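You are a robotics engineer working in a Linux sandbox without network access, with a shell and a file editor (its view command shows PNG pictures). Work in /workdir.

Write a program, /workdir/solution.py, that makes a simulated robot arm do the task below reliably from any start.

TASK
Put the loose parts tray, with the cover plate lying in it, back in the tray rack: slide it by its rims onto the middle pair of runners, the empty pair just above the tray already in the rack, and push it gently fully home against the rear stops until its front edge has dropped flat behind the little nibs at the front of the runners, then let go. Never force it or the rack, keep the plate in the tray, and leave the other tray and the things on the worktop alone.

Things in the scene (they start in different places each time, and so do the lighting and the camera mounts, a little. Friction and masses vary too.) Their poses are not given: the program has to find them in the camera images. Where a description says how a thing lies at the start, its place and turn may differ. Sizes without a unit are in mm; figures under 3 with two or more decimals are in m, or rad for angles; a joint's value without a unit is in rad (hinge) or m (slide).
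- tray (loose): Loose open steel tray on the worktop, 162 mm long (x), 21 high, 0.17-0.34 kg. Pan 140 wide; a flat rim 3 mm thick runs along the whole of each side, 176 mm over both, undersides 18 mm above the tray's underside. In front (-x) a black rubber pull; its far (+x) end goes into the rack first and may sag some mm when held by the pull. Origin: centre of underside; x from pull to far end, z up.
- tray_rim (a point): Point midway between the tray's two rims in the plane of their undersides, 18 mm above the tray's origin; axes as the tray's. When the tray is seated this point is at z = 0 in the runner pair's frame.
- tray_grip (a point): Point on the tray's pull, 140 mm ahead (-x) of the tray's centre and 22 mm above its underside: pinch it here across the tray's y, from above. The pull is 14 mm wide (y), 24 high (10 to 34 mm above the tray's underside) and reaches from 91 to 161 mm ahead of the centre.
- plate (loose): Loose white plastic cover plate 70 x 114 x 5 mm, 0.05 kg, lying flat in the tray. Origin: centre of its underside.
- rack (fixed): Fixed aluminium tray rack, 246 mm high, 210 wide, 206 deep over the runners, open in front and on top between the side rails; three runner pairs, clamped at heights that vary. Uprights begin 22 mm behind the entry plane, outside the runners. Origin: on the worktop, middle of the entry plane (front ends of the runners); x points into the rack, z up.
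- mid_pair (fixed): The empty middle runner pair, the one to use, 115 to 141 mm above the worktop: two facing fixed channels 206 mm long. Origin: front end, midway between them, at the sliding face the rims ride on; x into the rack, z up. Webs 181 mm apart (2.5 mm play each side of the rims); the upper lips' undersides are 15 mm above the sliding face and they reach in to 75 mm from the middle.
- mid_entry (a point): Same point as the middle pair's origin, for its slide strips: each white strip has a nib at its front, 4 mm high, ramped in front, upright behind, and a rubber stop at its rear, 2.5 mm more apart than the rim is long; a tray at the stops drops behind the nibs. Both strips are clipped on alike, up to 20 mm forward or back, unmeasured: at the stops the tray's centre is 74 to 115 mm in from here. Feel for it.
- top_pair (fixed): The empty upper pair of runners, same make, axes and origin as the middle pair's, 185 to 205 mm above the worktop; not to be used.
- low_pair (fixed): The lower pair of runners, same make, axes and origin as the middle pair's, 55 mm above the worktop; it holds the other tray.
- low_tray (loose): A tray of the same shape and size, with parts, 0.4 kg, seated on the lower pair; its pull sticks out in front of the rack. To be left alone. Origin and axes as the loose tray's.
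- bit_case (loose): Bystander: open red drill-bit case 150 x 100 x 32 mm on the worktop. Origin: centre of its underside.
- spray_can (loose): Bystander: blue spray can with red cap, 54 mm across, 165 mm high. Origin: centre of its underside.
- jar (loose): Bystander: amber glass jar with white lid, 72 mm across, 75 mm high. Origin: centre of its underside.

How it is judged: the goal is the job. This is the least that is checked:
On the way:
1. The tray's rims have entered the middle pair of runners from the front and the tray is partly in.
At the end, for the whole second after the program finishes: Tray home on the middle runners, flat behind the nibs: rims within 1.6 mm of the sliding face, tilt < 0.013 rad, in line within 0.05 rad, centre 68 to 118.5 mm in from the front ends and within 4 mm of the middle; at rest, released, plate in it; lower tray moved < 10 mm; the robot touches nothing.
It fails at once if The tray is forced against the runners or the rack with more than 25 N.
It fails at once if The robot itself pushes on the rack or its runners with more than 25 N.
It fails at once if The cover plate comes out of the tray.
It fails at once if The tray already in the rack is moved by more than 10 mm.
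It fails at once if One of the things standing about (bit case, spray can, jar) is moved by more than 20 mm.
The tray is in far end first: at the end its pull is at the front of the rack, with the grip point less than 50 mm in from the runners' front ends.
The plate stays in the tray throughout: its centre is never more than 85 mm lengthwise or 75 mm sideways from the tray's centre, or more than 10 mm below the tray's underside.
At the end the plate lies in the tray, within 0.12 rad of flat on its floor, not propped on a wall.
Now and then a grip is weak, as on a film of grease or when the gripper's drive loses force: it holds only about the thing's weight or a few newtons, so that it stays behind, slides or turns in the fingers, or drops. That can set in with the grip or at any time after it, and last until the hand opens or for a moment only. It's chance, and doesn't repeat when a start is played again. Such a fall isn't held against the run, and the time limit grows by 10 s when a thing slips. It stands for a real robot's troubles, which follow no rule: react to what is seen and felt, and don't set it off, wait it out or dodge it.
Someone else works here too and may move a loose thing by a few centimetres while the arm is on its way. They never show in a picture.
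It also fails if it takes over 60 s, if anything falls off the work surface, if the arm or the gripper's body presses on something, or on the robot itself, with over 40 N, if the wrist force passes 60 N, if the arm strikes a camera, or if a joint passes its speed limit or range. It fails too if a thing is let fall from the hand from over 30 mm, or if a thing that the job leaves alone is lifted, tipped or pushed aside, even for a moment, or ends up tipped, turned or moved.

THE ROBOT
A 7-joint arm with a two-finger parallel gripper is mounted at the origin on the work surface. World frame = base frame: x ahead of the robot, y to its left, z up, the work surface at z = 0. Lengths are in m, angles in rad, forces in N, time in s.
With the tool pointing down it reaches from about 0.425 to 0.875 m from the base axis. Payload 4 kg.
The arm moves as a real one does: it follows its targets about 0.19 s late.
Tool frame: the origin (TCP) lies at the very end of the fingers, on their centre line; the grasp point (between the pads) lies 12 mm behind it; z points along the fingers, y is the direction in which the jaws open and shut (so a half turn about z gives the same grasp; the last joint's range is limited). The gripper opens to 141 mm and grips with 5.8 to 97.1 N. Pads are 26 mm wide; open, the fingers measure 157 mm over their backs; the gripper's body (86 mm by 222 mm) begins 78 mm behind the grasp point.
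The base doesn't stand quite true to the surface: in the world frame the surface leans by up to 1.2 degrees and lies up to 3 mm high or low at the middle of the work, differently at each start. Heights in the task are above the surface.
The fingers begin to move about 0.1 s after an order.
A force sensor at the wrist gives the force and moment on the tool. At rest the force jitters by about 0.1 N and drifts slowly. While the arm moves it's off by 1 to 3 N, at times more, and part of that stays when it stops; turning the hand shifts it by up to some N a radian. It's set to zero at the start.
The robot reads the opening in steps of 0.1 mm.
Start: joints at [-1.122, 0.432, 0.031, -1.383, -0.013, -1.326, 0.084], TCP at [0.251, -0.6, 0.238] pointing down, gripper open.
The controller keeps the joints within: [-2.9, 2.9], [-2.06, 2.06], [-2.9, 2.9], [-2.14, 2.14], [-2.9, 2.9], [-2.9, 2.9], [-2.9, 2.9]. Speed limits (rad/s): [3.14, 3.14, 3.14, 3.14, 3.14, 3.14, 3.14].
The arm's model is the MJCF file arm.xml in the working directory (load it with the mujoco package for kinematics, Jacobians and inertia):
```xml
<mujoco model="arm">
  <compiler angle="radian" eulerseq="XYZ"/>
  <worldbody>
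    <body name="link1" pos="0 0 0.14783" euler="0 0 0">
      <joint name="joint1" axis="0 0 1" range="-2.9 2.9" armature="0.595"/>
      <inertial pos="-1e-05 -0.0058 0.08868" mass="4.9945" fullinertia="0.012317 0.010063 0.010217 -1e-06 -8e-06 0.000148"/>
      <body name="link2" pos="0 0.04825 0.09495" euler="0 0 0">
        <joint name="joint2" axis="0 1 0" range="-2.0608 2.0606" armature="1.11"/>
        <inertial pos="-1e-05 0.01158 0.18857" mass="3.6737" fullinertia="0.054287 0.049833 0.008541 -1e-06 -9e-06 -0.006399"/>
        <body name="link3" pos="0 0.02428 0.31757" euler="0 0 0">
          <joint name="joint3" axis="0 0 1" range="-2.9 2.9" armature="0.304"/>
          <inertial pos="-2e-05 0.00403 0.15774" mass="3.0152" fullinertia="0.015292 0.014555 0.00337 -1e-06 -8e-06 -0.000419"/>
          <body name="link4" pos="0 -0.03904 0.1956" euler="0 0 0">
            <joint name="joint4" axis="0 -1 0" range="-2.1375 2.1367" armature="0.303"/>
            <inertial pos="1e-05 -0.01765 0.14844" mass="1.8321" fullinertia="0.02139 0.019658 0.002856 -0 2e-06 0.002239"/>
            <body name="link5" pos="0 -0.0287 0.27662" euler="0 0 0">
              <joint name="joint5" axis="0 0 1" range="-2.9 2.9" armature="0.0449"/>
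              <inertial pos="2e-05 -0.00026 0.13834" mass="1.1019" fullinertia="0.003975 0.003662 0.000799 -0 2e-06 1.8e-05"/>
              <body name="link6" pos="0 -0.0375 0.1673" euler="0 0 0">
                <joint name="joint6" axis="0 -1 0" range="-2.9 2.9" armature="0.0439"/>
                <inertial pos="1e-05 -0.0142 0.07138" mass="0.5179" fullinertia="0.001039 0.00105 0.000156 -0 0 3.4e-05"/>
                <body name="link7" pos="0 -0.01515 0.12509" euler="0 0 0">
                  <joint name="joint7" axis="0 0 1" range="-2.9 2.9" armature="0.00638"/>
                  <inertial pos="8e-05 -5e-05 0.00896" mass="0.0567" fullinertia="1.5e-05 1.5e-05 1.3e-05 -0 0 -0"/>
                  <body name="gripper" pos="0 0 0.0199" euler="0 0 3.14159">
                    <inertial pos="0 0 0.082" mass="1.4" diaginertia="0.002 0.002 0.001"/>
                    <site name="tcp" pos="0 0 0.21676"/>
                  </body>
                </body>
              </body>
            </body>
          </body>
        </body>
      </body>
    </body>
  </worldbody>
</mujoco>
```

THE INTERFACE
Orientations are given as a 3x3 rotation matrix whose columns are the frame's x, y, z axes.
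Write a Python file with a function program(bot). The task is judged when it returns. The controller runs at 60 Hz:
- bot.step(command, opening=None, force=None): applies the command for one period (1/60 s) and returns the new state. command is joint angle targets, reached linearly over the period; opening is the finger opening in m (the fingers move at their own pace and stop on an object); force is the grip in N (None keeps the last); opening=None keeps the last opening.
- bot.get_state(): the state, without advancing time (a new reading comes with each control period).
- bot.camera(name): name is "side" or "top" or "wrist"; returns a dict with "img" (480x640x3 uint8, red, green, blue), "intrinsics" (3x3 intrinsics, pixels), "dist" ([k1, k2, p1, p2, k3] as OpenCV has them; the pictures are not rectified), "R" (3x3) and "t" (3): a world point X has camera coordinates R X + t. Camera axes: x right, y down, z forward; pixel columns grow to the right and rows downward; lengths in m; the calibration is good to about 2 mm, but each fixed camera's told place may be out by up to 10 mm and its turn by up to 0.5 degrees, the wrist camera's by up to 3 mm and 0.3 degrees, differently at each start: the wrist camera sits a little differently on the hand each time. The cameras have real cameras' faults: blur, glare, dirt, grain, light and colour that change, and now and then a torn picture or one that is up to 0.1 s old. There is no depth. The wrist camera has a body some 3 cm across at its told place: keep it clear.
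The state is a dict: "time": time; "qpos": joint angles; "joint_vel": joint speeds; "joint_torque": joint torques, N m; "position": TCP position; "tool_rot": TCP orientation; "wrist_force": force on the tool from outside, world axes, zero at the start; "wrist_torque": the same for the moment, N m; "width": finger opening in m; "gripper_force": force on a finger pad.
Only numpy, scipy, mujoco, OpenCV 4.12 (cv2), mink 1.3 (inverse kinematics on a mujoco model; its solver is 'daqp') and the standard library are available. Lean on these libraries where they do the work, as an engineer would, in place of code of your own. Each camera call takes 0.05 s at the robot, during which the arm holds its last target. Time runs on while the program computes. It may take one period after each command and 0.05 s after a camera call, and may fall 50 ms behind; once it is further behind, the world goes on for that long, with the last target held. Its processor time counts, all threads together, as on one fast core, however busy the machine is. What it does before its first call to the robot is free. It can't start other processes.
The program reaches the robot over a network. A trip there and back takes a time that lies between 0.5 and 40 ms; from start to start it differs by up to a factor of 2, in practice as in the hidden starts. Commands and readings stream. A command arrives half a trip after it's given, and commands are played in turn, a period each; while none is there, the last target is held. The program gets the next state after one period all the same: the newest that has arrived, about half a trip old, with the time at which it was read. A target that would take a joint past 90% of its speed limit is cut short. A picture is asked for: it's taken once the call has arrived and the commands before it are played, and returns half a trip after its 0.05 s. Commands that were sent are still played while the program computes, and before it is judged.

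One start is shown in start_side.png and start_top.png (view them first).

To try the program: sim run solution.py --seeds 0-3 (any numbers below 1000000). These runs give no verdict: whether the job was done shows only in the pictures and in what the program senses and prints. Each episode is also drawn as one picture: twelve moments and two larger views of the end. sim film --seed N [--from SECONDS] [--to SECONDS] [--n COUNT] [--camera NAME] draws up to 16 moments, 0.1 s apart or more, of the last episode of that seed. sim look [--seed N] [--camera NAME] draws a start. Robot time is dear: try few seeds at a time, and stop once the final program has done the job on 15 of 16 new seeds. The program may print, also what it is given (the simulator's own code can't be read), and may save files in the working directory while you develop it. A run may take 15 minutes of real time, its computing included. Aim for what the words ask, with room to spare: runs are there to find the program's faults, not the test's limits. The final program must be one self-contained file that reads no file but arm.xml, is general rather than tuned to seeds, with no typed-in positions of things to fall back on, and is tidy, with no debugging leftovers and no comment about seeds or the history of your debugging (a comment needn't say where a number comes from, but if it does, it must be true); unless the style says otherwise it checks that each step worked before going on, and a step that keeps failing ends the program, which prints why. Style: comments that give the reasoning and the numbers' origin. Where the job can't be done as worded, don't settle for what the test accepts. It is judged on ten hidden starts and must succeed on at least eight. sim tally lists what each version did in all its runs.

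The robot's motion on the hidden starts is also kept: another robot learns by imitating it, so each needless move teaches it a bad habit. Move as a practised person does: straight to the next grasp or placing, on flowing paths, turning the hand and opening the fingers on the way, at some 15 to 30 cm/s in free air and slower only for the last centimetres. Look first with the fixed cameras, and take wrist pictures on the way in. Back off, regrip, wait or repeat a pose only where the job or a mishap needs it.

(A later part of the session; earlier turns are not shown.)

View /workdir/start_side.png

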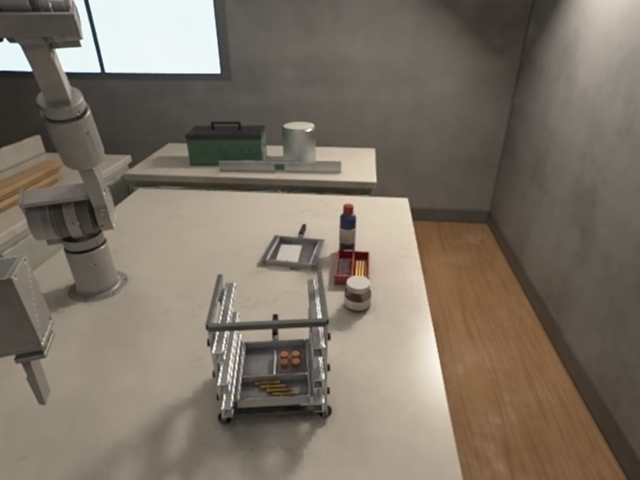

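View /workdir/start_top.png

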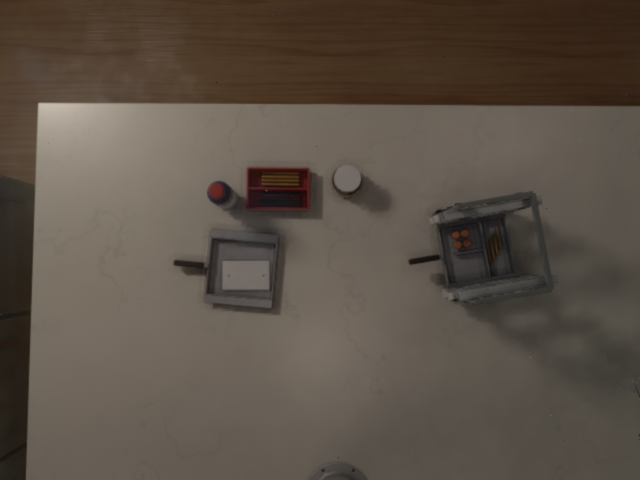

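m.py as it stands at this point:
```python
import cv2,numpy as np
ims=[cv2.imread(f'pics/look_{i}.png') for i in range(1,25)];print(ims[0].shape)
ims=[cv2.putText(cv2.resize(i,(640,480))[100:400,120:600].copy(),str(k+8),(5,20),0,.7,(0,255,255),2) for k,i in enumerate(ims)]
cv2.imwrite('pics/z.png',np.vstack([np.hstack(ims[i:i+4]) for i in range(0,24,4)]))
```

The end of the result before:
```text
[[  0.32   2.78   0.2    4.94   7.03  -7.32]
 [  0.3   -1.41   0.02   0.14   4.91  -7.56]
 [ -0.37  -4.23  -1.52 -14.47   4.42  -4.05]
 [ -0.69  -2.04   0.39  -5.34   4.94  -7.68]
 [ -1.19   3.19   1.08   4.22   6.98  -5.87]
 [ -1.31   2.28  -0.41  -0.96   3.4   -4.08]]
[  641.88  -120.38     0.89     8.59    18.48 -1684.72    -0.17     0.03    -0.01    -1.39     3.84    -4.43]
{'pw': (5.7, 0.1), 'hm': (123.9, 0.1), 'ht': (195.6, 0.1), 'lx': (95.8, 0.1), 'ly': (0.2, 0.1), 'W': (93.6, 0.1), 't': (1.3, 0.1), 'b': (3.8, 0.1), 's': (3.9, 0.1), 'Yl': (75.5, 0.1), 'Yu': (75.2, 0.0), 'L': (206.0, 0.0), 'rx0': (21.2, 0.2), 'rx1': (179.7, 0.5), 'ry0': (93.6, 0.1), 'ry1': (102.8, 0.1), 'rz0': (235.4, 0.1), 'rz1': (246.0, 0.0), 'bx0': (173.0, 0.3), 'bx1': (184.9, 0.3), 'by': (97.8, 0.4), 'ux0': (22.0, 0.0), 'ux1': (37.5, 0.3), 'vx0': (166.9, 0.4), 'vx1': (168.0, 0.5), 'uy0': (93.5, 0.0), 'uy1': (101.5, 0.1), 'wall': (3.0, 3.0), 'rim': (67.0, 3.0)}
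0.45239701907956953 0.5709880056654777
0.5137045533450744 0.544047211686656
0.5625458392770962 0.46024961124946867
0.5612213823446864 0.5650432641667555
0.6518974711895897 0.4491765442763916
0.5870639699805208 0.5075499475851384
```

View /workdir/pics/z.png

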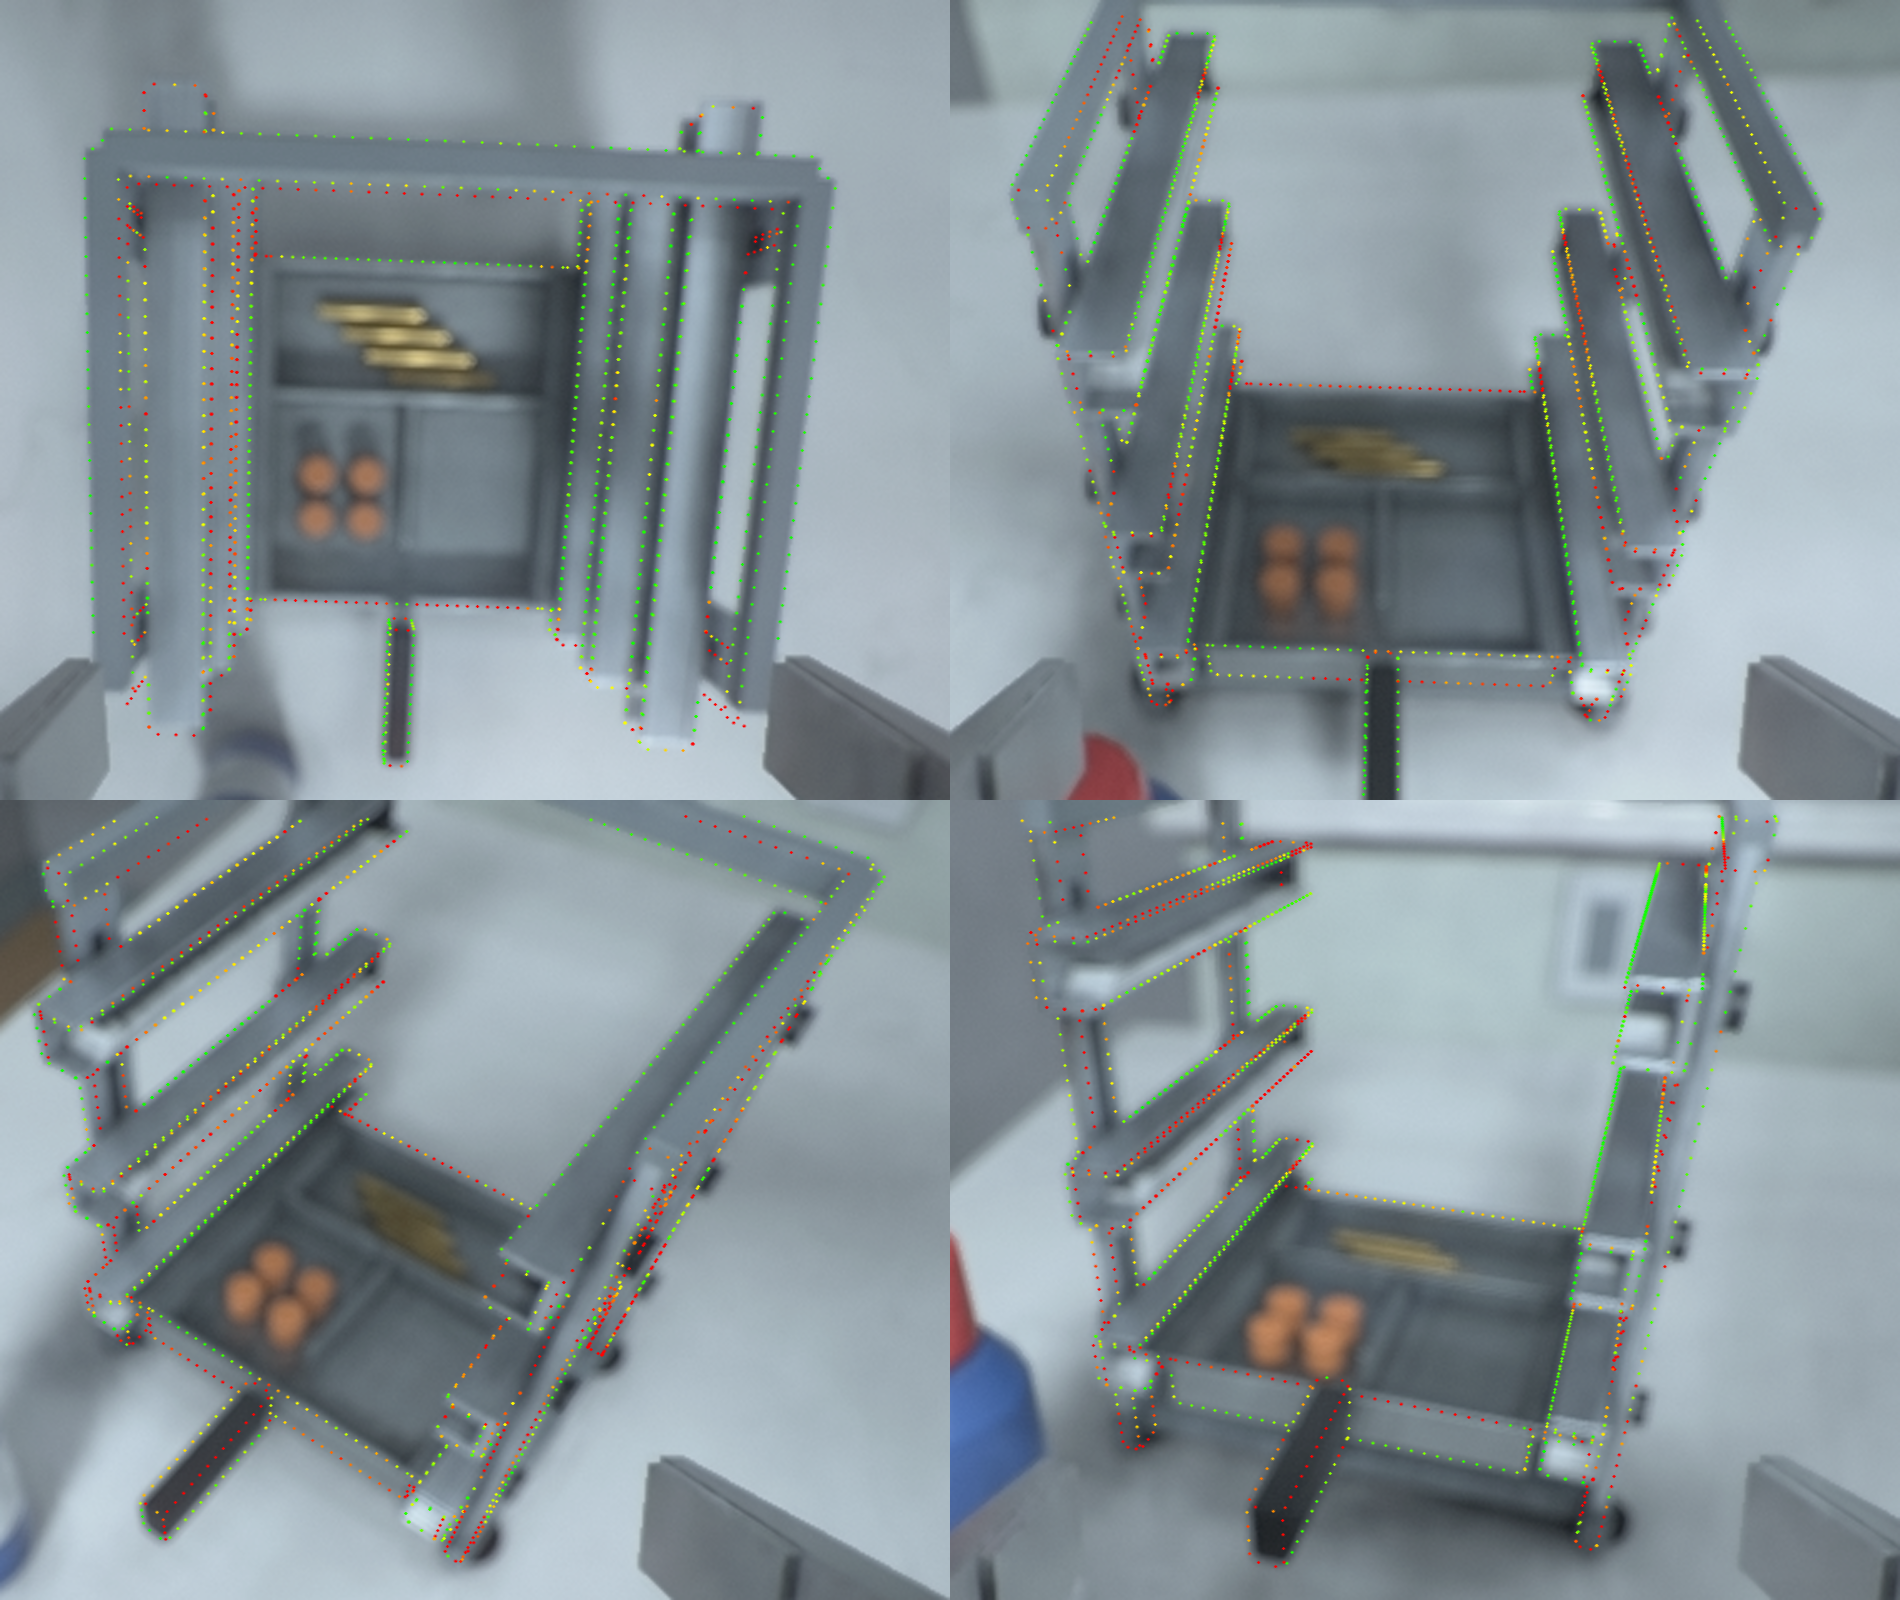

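```bash
cd /workdir; cat > m.py <<'E'
import numpy as np, mujoco, mink, time
from scipy.spatial.transform import Rotation as Ro
np.set_printoptions(linewidth=200,suppress=True,precision=2)
M=mujoco.MjModel.from_xml_path('arm.xml'); cfg=mink.Configuration(M)
task=mink.FrameTask('tcp','site',1.,0.5); post=mink.PostureTask(M,np.array([0,0,1,0,0,0,0])*1e-3); w7=mink.PostureTask(M,np.array([0,0,0,0,0,0,2])*1e-3)
lim=[mink.ConfigurationLimit(M,min_distance_from_limits=.05)]
def ik(p,R):
    task.set_target(mink.SE3.from_rotation_and_translation(mink.SO3.from_matrix(R),p))
    post.set_target(np.zeros(7)); w7.set_target(np.clip(cfg.q,-2.4,2.4))
    cfg.integrate_inplace(mink.solve_ik(cfg,[task,post]+[w7]*int(cfg.q[6]>2.4),1.,'daqp',damping=2e-5,limits=lim),1.)
def hand(yaw,tilt,roll=0): return Ro.from_euler('ZYX',[yaw,-tilt,np.pi+roll]).as_matrix()
for x,y,z in [(.36,.44,.01),(.38,.25,.01),(.5,.42,.01),(.7,.42,.01),(.7,.2,.01),(.4,-.05,.13),(.4,-.25,.13),(.38,-.1,.3)]:
  for yaw in (-60,-90,-120):
    cfg.update(np.array([-1.122, 0.432, 0.031, -1.383, -0.013, -1.326, 0.084]));t=time.process_time()
    for u in np.r_[np.linspace(0,1,200),np.ones(60)]:
        p=np.array([.25,-.6,.24])*(1-u)**2+2*u*(1-u)*np.array([.65,-.2,.4])+u*u*np.array([x,y,z]);ik(p,hand(np.radians(-67+u*(yaw+67)),np.radians(18*u)))
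    print((x,y,z),yaw,cfg.q,np.abs(task.compute_error(cfg)).max().round(5),round((time.process_time()-t)/.26,2))
E
python m.py
```

```text
(0.36, 0.44, 0.01) -60 [ 1.11  0.61  0.03 -1.77 -0.33 -0.98  2.39] 0.0 0.49
(0.36, 0.44, 0.01) -90 [ 1.27  0.76 -0.32 -1.56  0.06 -1.12  2.55] 0.0 0.55
(0.36, 0.44, 0.01) -120 [ 1.36  0.94 -0.68 -1.41  0.48 -1.3   2.7 ] 0.0 0.61
(0.38, 0.25, 0.01) -60 [ 1.11  0.47 -0.24 -2.09 -0.28 -0.73  2.16] 0.0 0.58
(0.38, 0.25, 0.01) -90 [ 1.    0.53 -0.19 -1.96 -0.15 -0.9   2.5 ] 0.0 0.51
(0.38, 0.25, 0.01) -120 [ 1.13  0.69 -0.52 -1.79  0.24 -1.04  2.6 ] 0.0 0.53
(0.5, 0.42, 0.01) -60 [ 0.91  0.7   0.03 -1.59 -0.36 -1.01  2.2 ] 0.0 0.6
(0.5, 0.42, 0.01) -90 [ 0.97  0.82 -0.14 -1.38 -0.11 -1.19  2.48] 0.0 0.64
(0.5, 0.42, 0.01) -120 [ 1.07  0.99 -0.52 -1.19  0.33 -1.36  2.67] 0.0 0.66
(0.7, 0.42, 0.01) -60 [ 0.72  0.95  0.02 -1.08 -0.35 -1.19  1.93] 0.0 0.66
(0.7, 0.42, 0.01) -90 [ 0.69  1.08  0.02 -0.82 -0.26 -1.46  2.33] 0.0 0.68
(0.7, 0.42, 0.01) -120 [ 0.71  1.25 -0.25 -0.51  0.1  -1.68  2.68] 0.0 0.69
(0.7, 0.2, 0.01) -60 [ 0.49  0.75  0.01 -1.5  -0.4  -0.92  1.79] 0.0 0.74
(0.7, 0.2, 0.01) -90 [ 0.47  0.84  0.01 -1.3  -0.31 -1.16  2.2 ] 0.0 0.78
(0.7, 0.2, 0.01) -120 [ 0.52  0.97 -0.18 -1.07 -0.04 -1.36  2.51] 0.0 0.69
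(0.4, -0.05, 0.13) -60 [ 1.28  0.66 -1.35 -2.09  0.53 -0.79  0.73] 2e-05 0.66
(0.4, -0.05, 0.13) -90 [ 0.82  0.25 -0.62 -2.09 -0.2  -0.93  1.91] 1e-05 0.68
(0.4, -0.05, 0.13) -120 [ 0.22  0.21 -0.02 -2.05 -0.26 -1.11  2.44] 0.0 0.7
(0.4, -0.25, 0.13) -60 [ 0.53  0.33 -0.93 -2.09  0.1  -0.61  0.63] 2e-05 0.66
(0.4, -0.25, 0.13) -90 [ 0.11  0.22 -0.37 -2.09 -0.32 -0.8   1.53] 1e-05 0.67
(0.4, -0.25, 0.13) -120 [-0.22  0.24 -0.01 -2.01 -0.35 -1.01  2.07] 0.0 0.71
(0.38, -0.1, 0.3) -60 [ 0.1  -0.22  0.03 -2.06 -0.3  -1.2   1.27] 0.0 0.74
(0.38, -0.1, 0.3) -90 [ 0.13 -0.11  0.02 -1.96 -0.32 -1.34  1.8 ] 0.0 0.6
(0.38, -0.1, 0.3) -120 [ 0.09  0.01  0.01 -1.85 -0.25 -1.48  2.24] 0.0 0.63
```

```bash
cd /workdir; cat > p1.py <<'E'
"""Slide the loose parts tray onto the middle runners of the rack and seat it.

1. The top camera finds the tray, the rack and the things standing about.
2. On its way to the tray the hand passes over the rack, and box models of the rack and the
   tray are fitted to the edges in the wrist pictures. The rack has to be measured then: once
   the tray is held, its far end and the runners' mouths are out of the wrist camera's view.
3. The same camera measures how the tray hangs in the fingers, so that the error in the
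   camera's told place cancels between tray and rack.
4. The tray goes in floating in the middle of the channels; the stops and the drop behind the
   nibs are found by feel.

Poses are 4x4 matrices. The "hand" frame sits at the grasp point with x towards the wrist
camera and z from the fingers to the wrist, so a level hand has the axes of a level tray.
"""
import itertools
import time
from collections import deque

import cv2
import mink
import mujoco
import numpy as np
from scipy.interpolate import BSpline, CubicSpline
from scipy.spatial.transform import Rotation

cv2.setNumThreads(1)

DT = 1 / 60
MM = 1e-3
UP = np.array([0., 0., 1.])


class GiveUp(Exception):
    """The job can't go on; the text says why."""


# ------------------------------------------------------------------------------------ geometry

def pose(x=0., y=0., z=0., yaw=0., pitch=0., roll=0.):
    T = np.eye(4)
    T[:3, :3] = Rotation.from_euler('ZYX', [yaw, pitch, roll]).as_matrix()
    T[:3, 3] = x, y, z
    return T


def coords(T):
    """Inverse of pose(). Yaw is cut at +90 degrees, a heading that the wrist can't reach."""
    yaw, pitch, roll = Rotation.from_matrix(T[:3, :3]).as_euler('ZYX')
    return np.r_[T[:3, 3], yaw - 2 * np.pi * (yaw > np.pi / 2), pitch, roll]


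def nudge(v):
    """Pose of a small shift v[:3] and turn v[3:]."""
    T = np.eye(4)
    T[:3, :3] = cv2.Rodrigues(np.array(v[3:6], float))[0]
    T[:3, 3] = v[:3]
    return T


def moved(T, points):
    return points @ T[:3, :3].T + T[:3, 3]


inv = np.linalg.inv
norm = np.linalg.norm

TCP_IN_HAND = pose(z=-12 * MM, roll=np.pi)


def mirrored(x0, x1, y0, y1, z0, z1):
    return [[[x0, y0, z0], [x1, y1, z1]], [[x0, -y1, z0], [x1, -y0, z1]]]


def tray_boxes(shape=()):
    """Pull, pan and rims, from the task's sizes."""
    return MM * np.array([[[-161, -7, 10], [-91, 7, 34]], [[-81, -70, 0], [81, 70, 21]]]
                         + mirrored(-81, 81, 67, 88, 18, 21), float)


def rack_boxes(shape):
    """The lower tray and the rack; shape is (middle height, top height, lower tray's x and y).

    Sizes that the task doesn't give (lip and web thickness, rails, uprights) were measured in
    wrist pictures.
    """
    mid, top, low_x, low_y = shape
    boxes = (mirrored(21.3, 179.5, 93.6, 102.8, 235.3, 246)
             + [[[173, -98, 235.3], [185, 98, 246]]]
             + mirrored(22, 38, 93.6, 101.5, 15, 235.3) + mirrored(163, 179, 93.6, 101.5, 15, 235.3))
    for h in (55, mid / MM, top / MM):
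        boxes += (mirrored(0, 206, 75, 93.6, h + 15, h + 16.5)
                  + mirrored(0, 206, 90.5, 93.6, h - 4.5, h + 16.5)
                  + mirrored(0, 206, 75.5, 93.6, h - 4.5, h - 3))
    return np.vstack([tray_boxes() + [low_x, low_y, (55 - 18) * MM], MM * np.array(boxes)])


class Model:
    """Points along the outside edges of a union of boxes whose first box is a black pull."""

    def __init__(self, boxes, shape, shape_sigma, spacing):
        self.boxes, self.shape, self.shape_sigma = boxes, np.array(shape), np.array(shape_sigma)
        B, eye = boxes(self.shape), np.eye(3)
        rows = []
        for i, axis in itertools.product(range(len(B)), range(3)):
            length = B[i, 1, axis] - B[i, 0, axis]
            count = max(2, round(length / spacing)) if length > 8 * MM else 0
            for k, a, b in itertools.product(range(count), (0, 1), (0, 1)):
                rows.append([i, axis, *np.roll([(k + .5) / count, a, b], axis)])
        rows = np.array(rows)
        box, axis, share = rows[:, 0].astype(int), rows[:, 1].astype(int), rows[:, 2:]

        def place(B):
            return B[box, 0] + share * (B[box, 1] - B[box, 0])

        # A true outside edge has material in just one of the four quarters around it.
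        filled = 0
        for a, b in itertools.product((-.4 * MM, .4 * MM), repeat=2):
            probe = (place(B) + a * eye[(axis + 1) % 3] + b * eye[(axis + 2) % 3])[:, None]
            filled = filled + ((probe > B[:, 0]) & (probe < B[:, 1])).all(2).any(1)
        box, axis, share = box[filled == 1], axis[filled == 1], share[filled == 1]
        self.base, self.along, self.on_pull = place(B), eye[axis], box == 0
        self.slope = np.array([(place(boxes(self.shape + MM * e)) - self.base) / MM
                               for e in np.eye(len(shape))]).reshape(len(shape), len(box), 3)

    def points(self, shape):
        return self.base + np.tensordot(shape - self.shape, self.slope, 1)

    def unhidden(self, shape, eye):
        """Which points no box hides from an eye given in the model's frame (slab test)."""
        X = self.points(shape).astype(np.float32)
        B = (self.boxes(shape) + [[.2 * MM], [-.2 * MM]]).astype(np.float32)
        near, far = np.float32(0), np.float32(1)
        for a in range(3):
            rate = 1 / (np.float32(eye[a]) - X[:, a] + np.float32(1e-9))
            t0, t1 = (B[:, 0, a, None] - X[:, a]) * rate, (B[:, 1, a, None] - X[:, a]) * rate
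            near, far = np.maximum(near, np.minimum(t0, t1)), np.minimum(far, np.maximum(t0, t1))
        return ~(near < far).any(0)


TRAY = Model(tray_boxes, [], [], 4 * MM)
RACK = Model(rack_boxes, [.128, .195, .095, 0.], [.02, .02, .003, .0015], 6 * MM)


# -------------------------------------------------------------------------------------- vision
# The long routines are generators, so that they can run in slices between control periods.

def lookup(image, uv):
    """Interpolated values at an (m, n, 2) array of pixel positions; zero outside the image."""
    return cv2.remap(image, uv.astype(np.float32), None, cv2.INTER_LINEAR)


def gradient(image, blur):
    image = cv2.GaussianBlur(image, (0, 0), blur)
    return image, cv2.merge([cv2.Sobel(image, cv2.CV_32F, 1, 0, scale=1 / 8),
                             cv2.Sobel(image, cv2.CV_32F, 0, 1, scale=1 / 8)])


class View:
    """A picture with its calibration. `fix` is the fitted error of the camera's told pose."""

    def __init__(self, name, shot, hand=None, opening=0., velocity=np.zeros(3)):
        self.name, self.img, self.hand, self.opening = name, shot['img'], hand, opening
        self.K, self.dist, self.velocity = np.array(shot['intrinsics']), np.array(shot['dist']), velocity
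        self.told, self.fix = np.eye(4), np.zeros(6)
        self.told[:3, :3], self.told[:3, 3] = shot['R'], shot['t']

    @property
    def extrinsic(self):
        return nudge(self.fix) @ self.told

    def prepare(self):
        grey = cv2.cvtColor(self.img.astype(np.float32), cv2.COLOR_RGB2GRAY) / 255
        # Blur mixes light, not grey values: edges sit truest in the roughly linearised picture.
        self.light, self.sharp = gradient(grey * grey, .8)
        yield
        # For searching: relative contrast, levelled off so that faint edges count as well.
        self.log, soft = gradient(cv2.log(grey + .03), 1.5 if self.name == 'wrist' else .9)
        self.soft = soft / (cv2.magnitude(*cv2.split(soft)) + .012)[..., None]
        self.free = np.zeros(grey.shape, np.float32)
        self.free[4:-4, 4:-4] = 1
        if self.name == 'wrist':
            self.free[306:] = 0  # the gripper's body fills the picture from about here down
            half = self.opening / 2
            for finger in mirrored(-.015, .015, half - .002, half + .012, -.016, .08):
                corners = np.array(list(itertools.product(*np.transpose(finger))))
                uv = self.pixels(moved(self.told @ self.hand, corners))
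                cv2.fillConvexPoly(self.free, cv2.convexHull(uv.round().astype(np.int32)), 0)
        self.soft *= self.free[..., None]
        yield

    def pixels(self, X):
        """Project points given in camera axes (OpenCV's model, without its costly Jacobian)."""
        k1, k2, p1, p2, k3 = self.dist
        depth = np.maximum(X[..., 2], .01)
        x, y = np.clip(X[..., 0] / depth, -1.2, 1.2), np.clip(X[..., 1] / depth, -1.2, 1.2)
        r2 = x * x + y * y
        gain = 1 + r2 * (k1 + r2 * (k2 + r2 * k3)) + 2 * (p1 * y + p2 * x)
        return np.stack([self.K[0, 0] * (x * gain + p2 * r2) + self.K[0, 2],
                         self.K[1, 1] * (y * gain + p1 * r2) + self.K[1, 2]], -1)

    def on_level(self, uv, z):
        """World point at height z seen at a pixel."""
        ray = cv2.undistortPoints(np.array([[uv]], float), self.K, self.dist)[0, 0]
        camera = inv(self.extrinsic)
        ray = camera[:3, :3] @ np.r_[ray, 1]
        return camera[:3, 3] + ray * (z - camera[2, 3]) / ray[2]

    def unhidden(self, model, T, shape):
        return np.flatnonzero(model.unhidden(shape, inv(self.extrinsic @ T)[:3, 3]))

    def edges(self, model, T, shape, index):
        """Camera coordinates, pixels and picture normals of the model's points `index`."""
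        C = self.extrinsic @ T
        X = moved(C, model.points(shape)[index])
        uv = self.pixels(X)
        tangent = self.pixels(X + MM * model.along[index] @ C[:3, :3].T) - uv
        normal = tangent[:, ::-1] * [1, -1] / (norm(tangent, axis=1)[:, None] + 1e-9)
        # The pull's normals point away from it, that is from dark to light.
        pull = self.pixels(moved(C, model.boxes(shape)[0].mean(0)))
        normal[((uv - pull) * normal).sum(1) < 0] *= -1
        return X, uv, normal

    def agreement(self, uv, normal, on_pull):
        """Mean match of the picture's edges to each row of uv; clutter averages out to zero."""
        g, n = lookup(self.soft, uv), normal.astype(np.float32)
        across = g[..., 0] * n[..., 0] + g[..., 1] * n[..., 1]
        along = g[..., 0] * n[..., 1] - g[..., 1] * n[..., 0]
        return (across * np.where(on_pull, 2 * np.abs(across), across) - along * along).mean(-1)


def search(view, model, T, shape, reach, step, turns):
    """Try shifts and turns of the model in its own plane. Returns the best (score, pose)."""
    index = view.unhidden(model, T, shape)
    index = index[::max(1, len(index) // 200)]
    line = np.arange(-reach, reach + step / 2, step, dtype=np.float32)
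    shifts = np.stack(np.meshgrid(line, line), -1).reshape(-1, 2)
    centre = model.points(shape)[index].mean(0) * [1, 1, 0]
    best = -np.inf, T
    for turn in turns:
        turned = T @ nudge([*centre, 0, 0, turn]) @ nudge([*-centre, 0, 0, 0])
        X, uv, normal = view.edges(model, turned, shape, index)
        axes = (view.extrinsic @ turned)[:3, :2].T
        rates = np.float32([(view.pixels(X + MM * a) - uv).ravel() / MM for a in axes])
        for part in np.array_split(shifts, 1 + len(shifts) // 800):
            tried = np.float32(uv) + (part @ rates).reshape(len(part), -1, 2)
            scores = view.agreement(tried, normal, model.on_pull[index])
            if scores.max() > best[0]:
                best = scores.max(), turned @ nudge([*part[scores.argmax()], 0, 0, 0, 0])
            yield
    return best


def edge_offsets(view, uv, normal, reach):
    """Distance in pixels along each normal to the picture's edge, and a robust weight for it."""
    steps = np.arange(-reach - 1, reach + 1.01, .5)
    g = lookup(view.sharp, uv[:, None] + steps[:, None] * normal[:, None])
    slope = np.abs(g[..., 0] * normal[:, :1] + g[..., 1] * normal[:, 1:])
    mid = slope[:, 1:-1]
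    peaks = mid * (mid > slope[:, 2:]) * (mid >= slope[:, :-2]) * np.exp(-(steps[1:-1] / reach) ** 2)
    k, rows = peaks.argmax(1) + 1, np.arange(len(uv))
    before, top, after = slope[rows, k - 1], slope[rows, k], slope[rows, k + 1]
    offset = steps[k] + .25 * (after - before) / (np.abs(2 * top - after - before) + 1e-9)
    contrast = top / (lookup(view.light, uv[None])[0] + .005)
    weight = contrast ** 2 / (contrast ** 2 + .05 ** 2) * np.clip(1 - (offset / reach) ** 2, 0, 1) ** 2
    return offset, weight * (peaks.max(1) > 0)


# Expected errors of the told camera poses (the task's bounds, halved). A shift of the wrist
# camera is held at zero: it moves the rack and the held tray alike, and so does no harm.
FIX_SIGMA = {'wrist': [1e-6] * 3 + [.003] * 3, 'top': [.005] * 3 + [.005] * 3, 'side': [.005] * 3 + [.005] * 3}
PIXEL_SIGMA = 1.5  # generous, since neighbouring points on an edge share their errors


def fit(views, model, T, shape, sigma, reaches, calibrate=False):
    """Gauss-Newton fit of the model's edges to the views' edges, one pass per entry of reaches.

    sigma says how far the pose may stray from T, in its own axes. With calibrate, the cameras'
    `fix` is fitted as well. Returns pose, shape and, per view, the share of edges found.
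    """
    names = sorted({v.name for v in views}) if calibrate else []
    n = 6 + len(shape)
    sigma = np.r_[sigma, model.shape_sigma, [s for name in names for s in FIX_SIGMA[name]]]
    strayed = np.r_[np.zeros(n), [f for name in names for f in next(v.fix for v in views if v.name == name)]]
    seen = {}
    for turn, reach in enumerate(reaches):
        H, b, found = np.diag(sigma ** -2), -strayed / sigma ** 2, []
        for view in views:
            if turn % 3 == 0:
                seen[view] = view.unhidden(model, T, shape)
            X, uv, normal = view.edges(model, T, shape, seen[view])
            free = lookup(view.free, uv[None])[0] > .99
            if free.sum() < 20:
                found.append(0.)
                continue
            X, uv, normal, index = X[free], uv[free], normal[free], seen[view][free]
            offset, weight = edge_offsets(view, uv, normal, reach)
            found.append(weight.mean())
            # Pixels along the normal per metre that the point moves, in camera and model axes.
            in_camera = np.c_[normal, -(normal * X[:, :2]).sum(1) / X[:, 2]] * view.K[0, 0] / X[:, 2:]
            in_model = in_camera @ (view.extrinsic @ T)[:3, :3]
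            J = np.zeros((len(X), len(sigma)))
            J[:, :3], J[:, 3:6] = in_model, np.cross(model.points(shape)[index], in_model)
            J[:, 6:n] = (model.slope[:, index] * in_model).sum(2).T
            if calibrate:
                k = n + 6 * names.index(view.name)
                J[:, k:k + 6] = np.c_[in_camera, np.cross(X, in_camera)]
            H += J.T @ (J * weight[:, None]) / PIXEL_SIGMA ** 2
            b += J.T @ (weight * offset) / PIXEL_SIGMA ** 2
            yield
        change = np.linalg.solve(H, b)
        strayed = strayed + change
        T, shape = T @ nudge(change[:6]), shape + change[6:n]
        for view in views if calibrate else ():
            k = n + 6 * names.index(view.name)
            view.fix = strayed[k:k + 6]
    return T, shape, found


def scan_heights(views, T, shape):
    """Set the top and middle pairs to the heights, in their stated ranges, that match best."""
    shape = shape.copy()
    for k, low, high in ((1, .183, .207), (0, .113, .143)):
        heights, scores = np.arange(low, high, .5 * MM), 0
        for view in views:
            index = view.unhidden(RACK, T, shape)
            index = index[RACK.slope[k, index, 2] > .5]
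            X, _, normal = view.edges(RACK, T, shape, index)
            uv = view.pixels(X + (heights - shape[k])[:, None, None] * (view.extrinsic @ T)[:3, 2])
            scores = scores + len(index) * view.agreement(uv, normal, False)
            yield
        shape[k] = heights[np.argmax(scores)]
    return shape


def find_pulls(top, count=8):
    """Likely pulls: dark bars of the pull's size within reach, as (pixel, angle in the picture)."""
    (u0, v0), (u1, v1) = working_area(top)
    image = top.log[v0:v1, u0:u1]
    scale = top.K[0, 0] / inv(top.extrinsic)[2, 3]
    u, v = np.meshgrid(*[np.arange(-16, 17) / scale] * 2)
    angles, responses = np.arange(0, np.pi, np.pi / 16), []
    for angle in angles:
        along, across = u * np.cos(angle) + v * np.sin(angle), v * np.cos(angle) - u * np.sin(angle)
        bar = np.float32((abs(along) < .03) & (abs(across) < .005))
        beside = cv2.filter2D(image, -1, bar / bar.sum())
        step = .018 * scale * np.array([-np.sin(angle), np.cos(angle)])
        sides = [cv2.warpAffine(beside, np.c_[np.eye(2), s * step], beside.shape[::-1],
                                borderMode=cv2.BORDER_REPLICATE) for s in (-1, 1)]
        responses.append(np.minimum(*sides) - beside)
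        yield
    responses = np.array(responses)
    best, pulls = responses.max(0), []
    for _ in range(count):
        u, v = cv2.minMaxLoc(best)[3]
        pulls.append((np.array([u + u0, v + v0], float), angles[responses[:, v, u].argmax()]))
        cv2.circle(best, (u, v), round(.04 * scale), 0, -1)
    return pulls


def working_area(top):
    """Pixel corners of the part of the top picture that covers the arm's reach ahead of it."""
    uv = top.pixels(moved(top.extrinsic, np.array([[.25, -.6, 0], [.25, .6, 0], [.95, -.6, 0], [.95, .6, 0]])))
    return np.clip([uv.min(0), uv.max(0)], 0, top.img.shape[1::-1]).astype(int)


def find_by_pull(top, pulls, model):
    """Hang the model on each likely pull, both ways round. Returns the best (score, pose)."""
    pull = model.boxes(model.shape)[0]
    centre = np.r_[pull.mean(0)[:2], 0]
    tried = []
    for (uv, angle), way in itertools.product(pulls, (1, -1)):
        at = top.on_level(uv, pull[1, 2])
        ahead = top.on_level(uv + way * np.array([np.cos(angle), np.sin(angle)]), pull[1, 2]) - at
        T = pose(*at[:2], yaw=np.arctan2(ahead[1], ahead[0])) @ pose(*-centre)
        tried.append((yield from search(top, model, T, model.shape, .012, .004, (-.09, 0, .09))))
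    refined = []
    for _, T in sorted(tried, key=lambda t: -t[0])[:3]:
        refined.append((yield from search(top, model, T, model.shape, .012, .002, np.arange(-.09, .1, .03))))
    return max(refined, key=lambda t: t[0])


def find_bystanders(top):
    """Pixels of the can's cap, the jar's lid and the corners of the bit case."""
    (u0, v0), (u1, v1) = working_area(top)
    red, green, blue = cv2.split(cv2.GaussianBlur(top.img[v0:v1, u0:u1].astype(np.float32), (0, 0), 1) + 8)
    height = inv(top.extrinsic)[2, 3]
    u, v = np.meshgrid(*[np.arange(-22., 23)] * 2)

    def ring(z, inner, outer):
        r = np.hypot(u, v) * (height - z) / top.K[0, 0]
        inside = np.float32((r >= inner) & (r < outer))
        return inside / inside.sum()

    # The can is a red disc in a blue ring.
    warmth = np.log(red / blue)
    warmth -= np.median(warmth[::4, ::4])
    cap = np.minimum(cv2.filter2D(warmth, -1, ring(.165, 0, .013)),
                     -3 * cv2.filter2D(warmth, -1, ring(.165, .019, .028)))
    can = cv2.minMaxLoc(cap)[3]
    # The case is the largest other red patch.
    redness = np.log(red / green)
    patch = np.uint8(redness - np.median(redness[::4, ::4]) > .35)
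    cv2.circle(patch, can, 13, 0, -1)
    patch = cv2.morphologyEx(patch, cv2.MORPH_CLOSE, np.ones((5, 5), np.uint8))
    outlines = cv2.findContours(patch, cv2.RETR_EXTERNAL, cv2.CHAIN_APPROX_SIMPLE)[0]
    if not outlines:
        raise GiveUp("can't make out the things on the worktop")
    case = cv2.boxPoints(cv2.minAreaRect(max(outlines, key=lambda c: cv2.contourArea(cv2.convexHull(c)))))
    # The jar's lid is a plain disc whose edge faces its centre all round.
    gx, gy = cv2.split(top.soft[v0:v1, u0:u1])
    edge, angle = ring(.075, .031, .040), 2 * np.arctan2(v, u)
    lid = (cv2.filter2D(gx * gx - gy * gy, -1, edge * np.cos(angle))
           + cv2.filter2D(2 * gx * gy, -1, edge * np.sin(angle))
           - 2 * cv2.filter2D(gx * gx + gy * gy, -1, ring(.075, 0, .024)))
    return np.add(can, (u0, v0)), np.add(cv2.minMaxLoc(lid)[3], (u0, v0)), case + (u0, v0)


def finish(job):
    """Run a generator to its end and return its result."""
    try:
        while True:
            next(job)
    except StopIteration as stop:
        return stop.value
E
cat > t1.py <<'E'
from p1 import *
import pickle,glob
np.set_printoptions(linewidth=200,suppress=True,precision=3)
ds=[pickle.load(open(f,'rb'))['top'] for f in sorted(glob.glob('data/cap*'))]
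for i in range(1,25): ds.append(dict(ds[0],img=cv2.imread(f'pics/look_{i}.png')[...,::-1].copy()))
ims=[]
for d in ds:
    t=time.process_time();v=View('top',d);finish(v.prepare());P=finish(find_pulls(v));t1=time.process_time()
    a=finish(find_by_pull(v,P,TRAY));b=finish(find_by_pull(v,P,RACK));t2=time.process_time();can,jar,case=find_bystanders(v)
    print(round(a[0],2),coords(a[1])[:4],round(b[0],2),coords(b[1])[:4],np.array([t1-t,t2-t1,time.process_time()-t2]))
    im=d['img'][...,::-1].copy()
    for m,T,c in ((TRAY,a[1],(0,255,0)),(RACK,b[1],(255,255,0))):
        for u in v.edges(m,T,m.shape,v.unhidden(m,T,m.shape))[1].round().astype(int): cv2.circle(im,u,0,c)
    cv2.circle(im,can,12,(0,255,255));cv2.circle(im,jar,16,(255,0,255));cv2.polylines(im,[case.astype(int)],1,(0,255,0));ims.append(im[100:400,120:600])
cv2.imwrite('pics/z.png',cv2.resize(np.vstack([np.hstack(ims[i:i+4]) for i in range(0,32,4)]),None,fx=.85,fy=.85,interpolation=cv2.INTER_AREA))
E
OPENBLAS_NUM_THREADS=1 python t1.py
```

View /workdir/pics/z.png

```text
0.78 [ 0.629 -0.235  0.    -1.351] 0.46 [ 0.603 -0.137  0.    -1.381] [1.253 0.451 0.273]
0.67 [ 0.439 -0.161  0.    -1.746] 0.55 [ 0.456 -0.064  0.    -1.806] [1.079 0.434 0.305]
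0.81 [ 0.531  0.227  0.    -1.211] 0.51 [ 0.434 -0.252  0.    -1.783] [1.165 0.586 0.316]
0.77 [ 0.411  0.154  0.    -1.305] 0.48 [ 0.56  -0.155  0.    -1.531] [1.419 0.521 0.411]
0.81 [ 0.581  0.083  0.    -1.54 ] 0.43 [ 0.643 -0.078  0.    -1.616] [1.045 0.62  0.422]
0.77 [ 0.435  0.16   0.    -1.567] 0.39 [ 0.64  -0.129  0.    -1.739] [1.256 0.454 0.384]
0.69 [ 0.482 -0.31   0.    -1.696] 0.46 [ 0.499 -0.212  0.    -1.666] [1.006 0.358 0.273]
0.77 [ 0.498  0.084  0.    -1.591] 0.44 [ 0.683 -0.031  0.    -1.79 ] [1.119 0.545 0.279]
0.72 [ 0.51  -0.207  0.    -1.411] 0.53 [ 0.494 -0.105  0.    -1.411] [1.164 0.314 0.27 ]
0.77 [ 0.601  0.212  0.    -1.184] 0.44 [ 0.578 -0.106  0.    -1.351] [0.972 0.313 0.26 ]
0.74 [ 0.49   0.282  0.    -1.742] 0.38 [ 0.607 -0.222  0.    -1.745] [0.864 0.313 0.265]
0.74 [ 0.546  0.152  0.    -1.457] 0.46 [ 0.406 -0.015  0.    -1.741] [0.865 0.313 0.263]
0.7 [ 0.59   0.264  0.    -1.183] 0.45 [ 0.571 -0.006  0.    -1.684] [0.857 0.341 0.262]
0.76 [ 0.565 -0.078  0.    -1.624] 0.45 [ 0.566  0.022  0.    -1.624] [0.859 0.32  0.261]
0.7 [ 0.469  0.25   0.    -1.997] 0.39 [ 0.613  0.003  0.    -1.381] [0.863 0.3   0.308]
0.7 [ 0.619 -0.18   0.    -1.745] 0.56 [ 0.636 -0.082  0.    -1.775] [0.867 0.305 0.26 ]
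0.76 [ 0.414 -0.121  0.    -1.546] 0.43 [ 0.416 -0.021  0.    -1.606] [0.871 0.302 0.26 ]
0.74 [ 0.438  0.149  0.    -1.321] 0.41 [ 0.568 -0.097  0.    -1.637] [0.855 0.301 0.261]
0.76 [ 0.602  0.08   0.    -1.88 ] 0.52 [ 0.425 -0.217  0.    -1.772] [0.883 0.309 0.262]
0.74 [ 0.419  0.304  0.    -1.875] 0.4 [ 0.413 -0.179  0.    -1.516] [0.857 0.321 0.261]
0.74 [ 0.419 -0.086  0.    -1.516] 0.45 [ 0.418  0.01   0.    -1.516] [0.889 0.328 0.256]
0.74 [ 0.501  0.156  0.    -1.547] 0.41 [ 0.484 -0.052  0.    -1.713] [0.858 0.306 0.261]
0.69 [ 0.647 -0.146  0.    -1.381] 0.38 [ 0.622 -0.052  0.    -1.471] [0.847 0.298 0.259]
0.73 [ 0.428  0.229  0.    -1.996] 0.51 [ 0.525  0.02   0.    -1.743] [0.862 0.3   0.26 ]
0.77 [ 0.447  0.277  0.    -1.381] 0.51 [ 0.455 -0.179  0.    -1.546] [0.846 0.305 0.26 ]
0.7 [ 0.538 -0.349  0.    -1.577] 0.5 [ 0.542 -0.245  0.    -1.577] [0.868 0.31  0.262]
0.73 [ 0.481 -0.181  0.    -1.411] 0.45 [ 0.464 -0.081  0.    -1.471] [0.872 0.319 0.261]
0.72 [ 0.552  0.289  0.    -1.501] 0.45 [ 0.613 -0.162  0.    -1.655] [0.867 0.309 0.259]
0.73 [ 0.627 -0.097  0.    -1.775] 0.41 [ 0.642 -0.003  0.    -1.775] [0.876 0.307 0.264]
0.79 [ 0.406  0.331  0.    -1.711] 0.45 [ 0.559 -0.19   0.    -1.441] [0.874 0.301 0.262]
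0.73 [ 0.548  0.195  0.    -1.848] 0.44 [ 0.562 -0.022  0.    -1.471] [0.858 0.305 0.26 ]
0.66 [ 0.471 -0.269  0.    -1.577] 0.51 [ 0.478 -0.167  0.    -1.547] [0.864 0.308 0.263]
```

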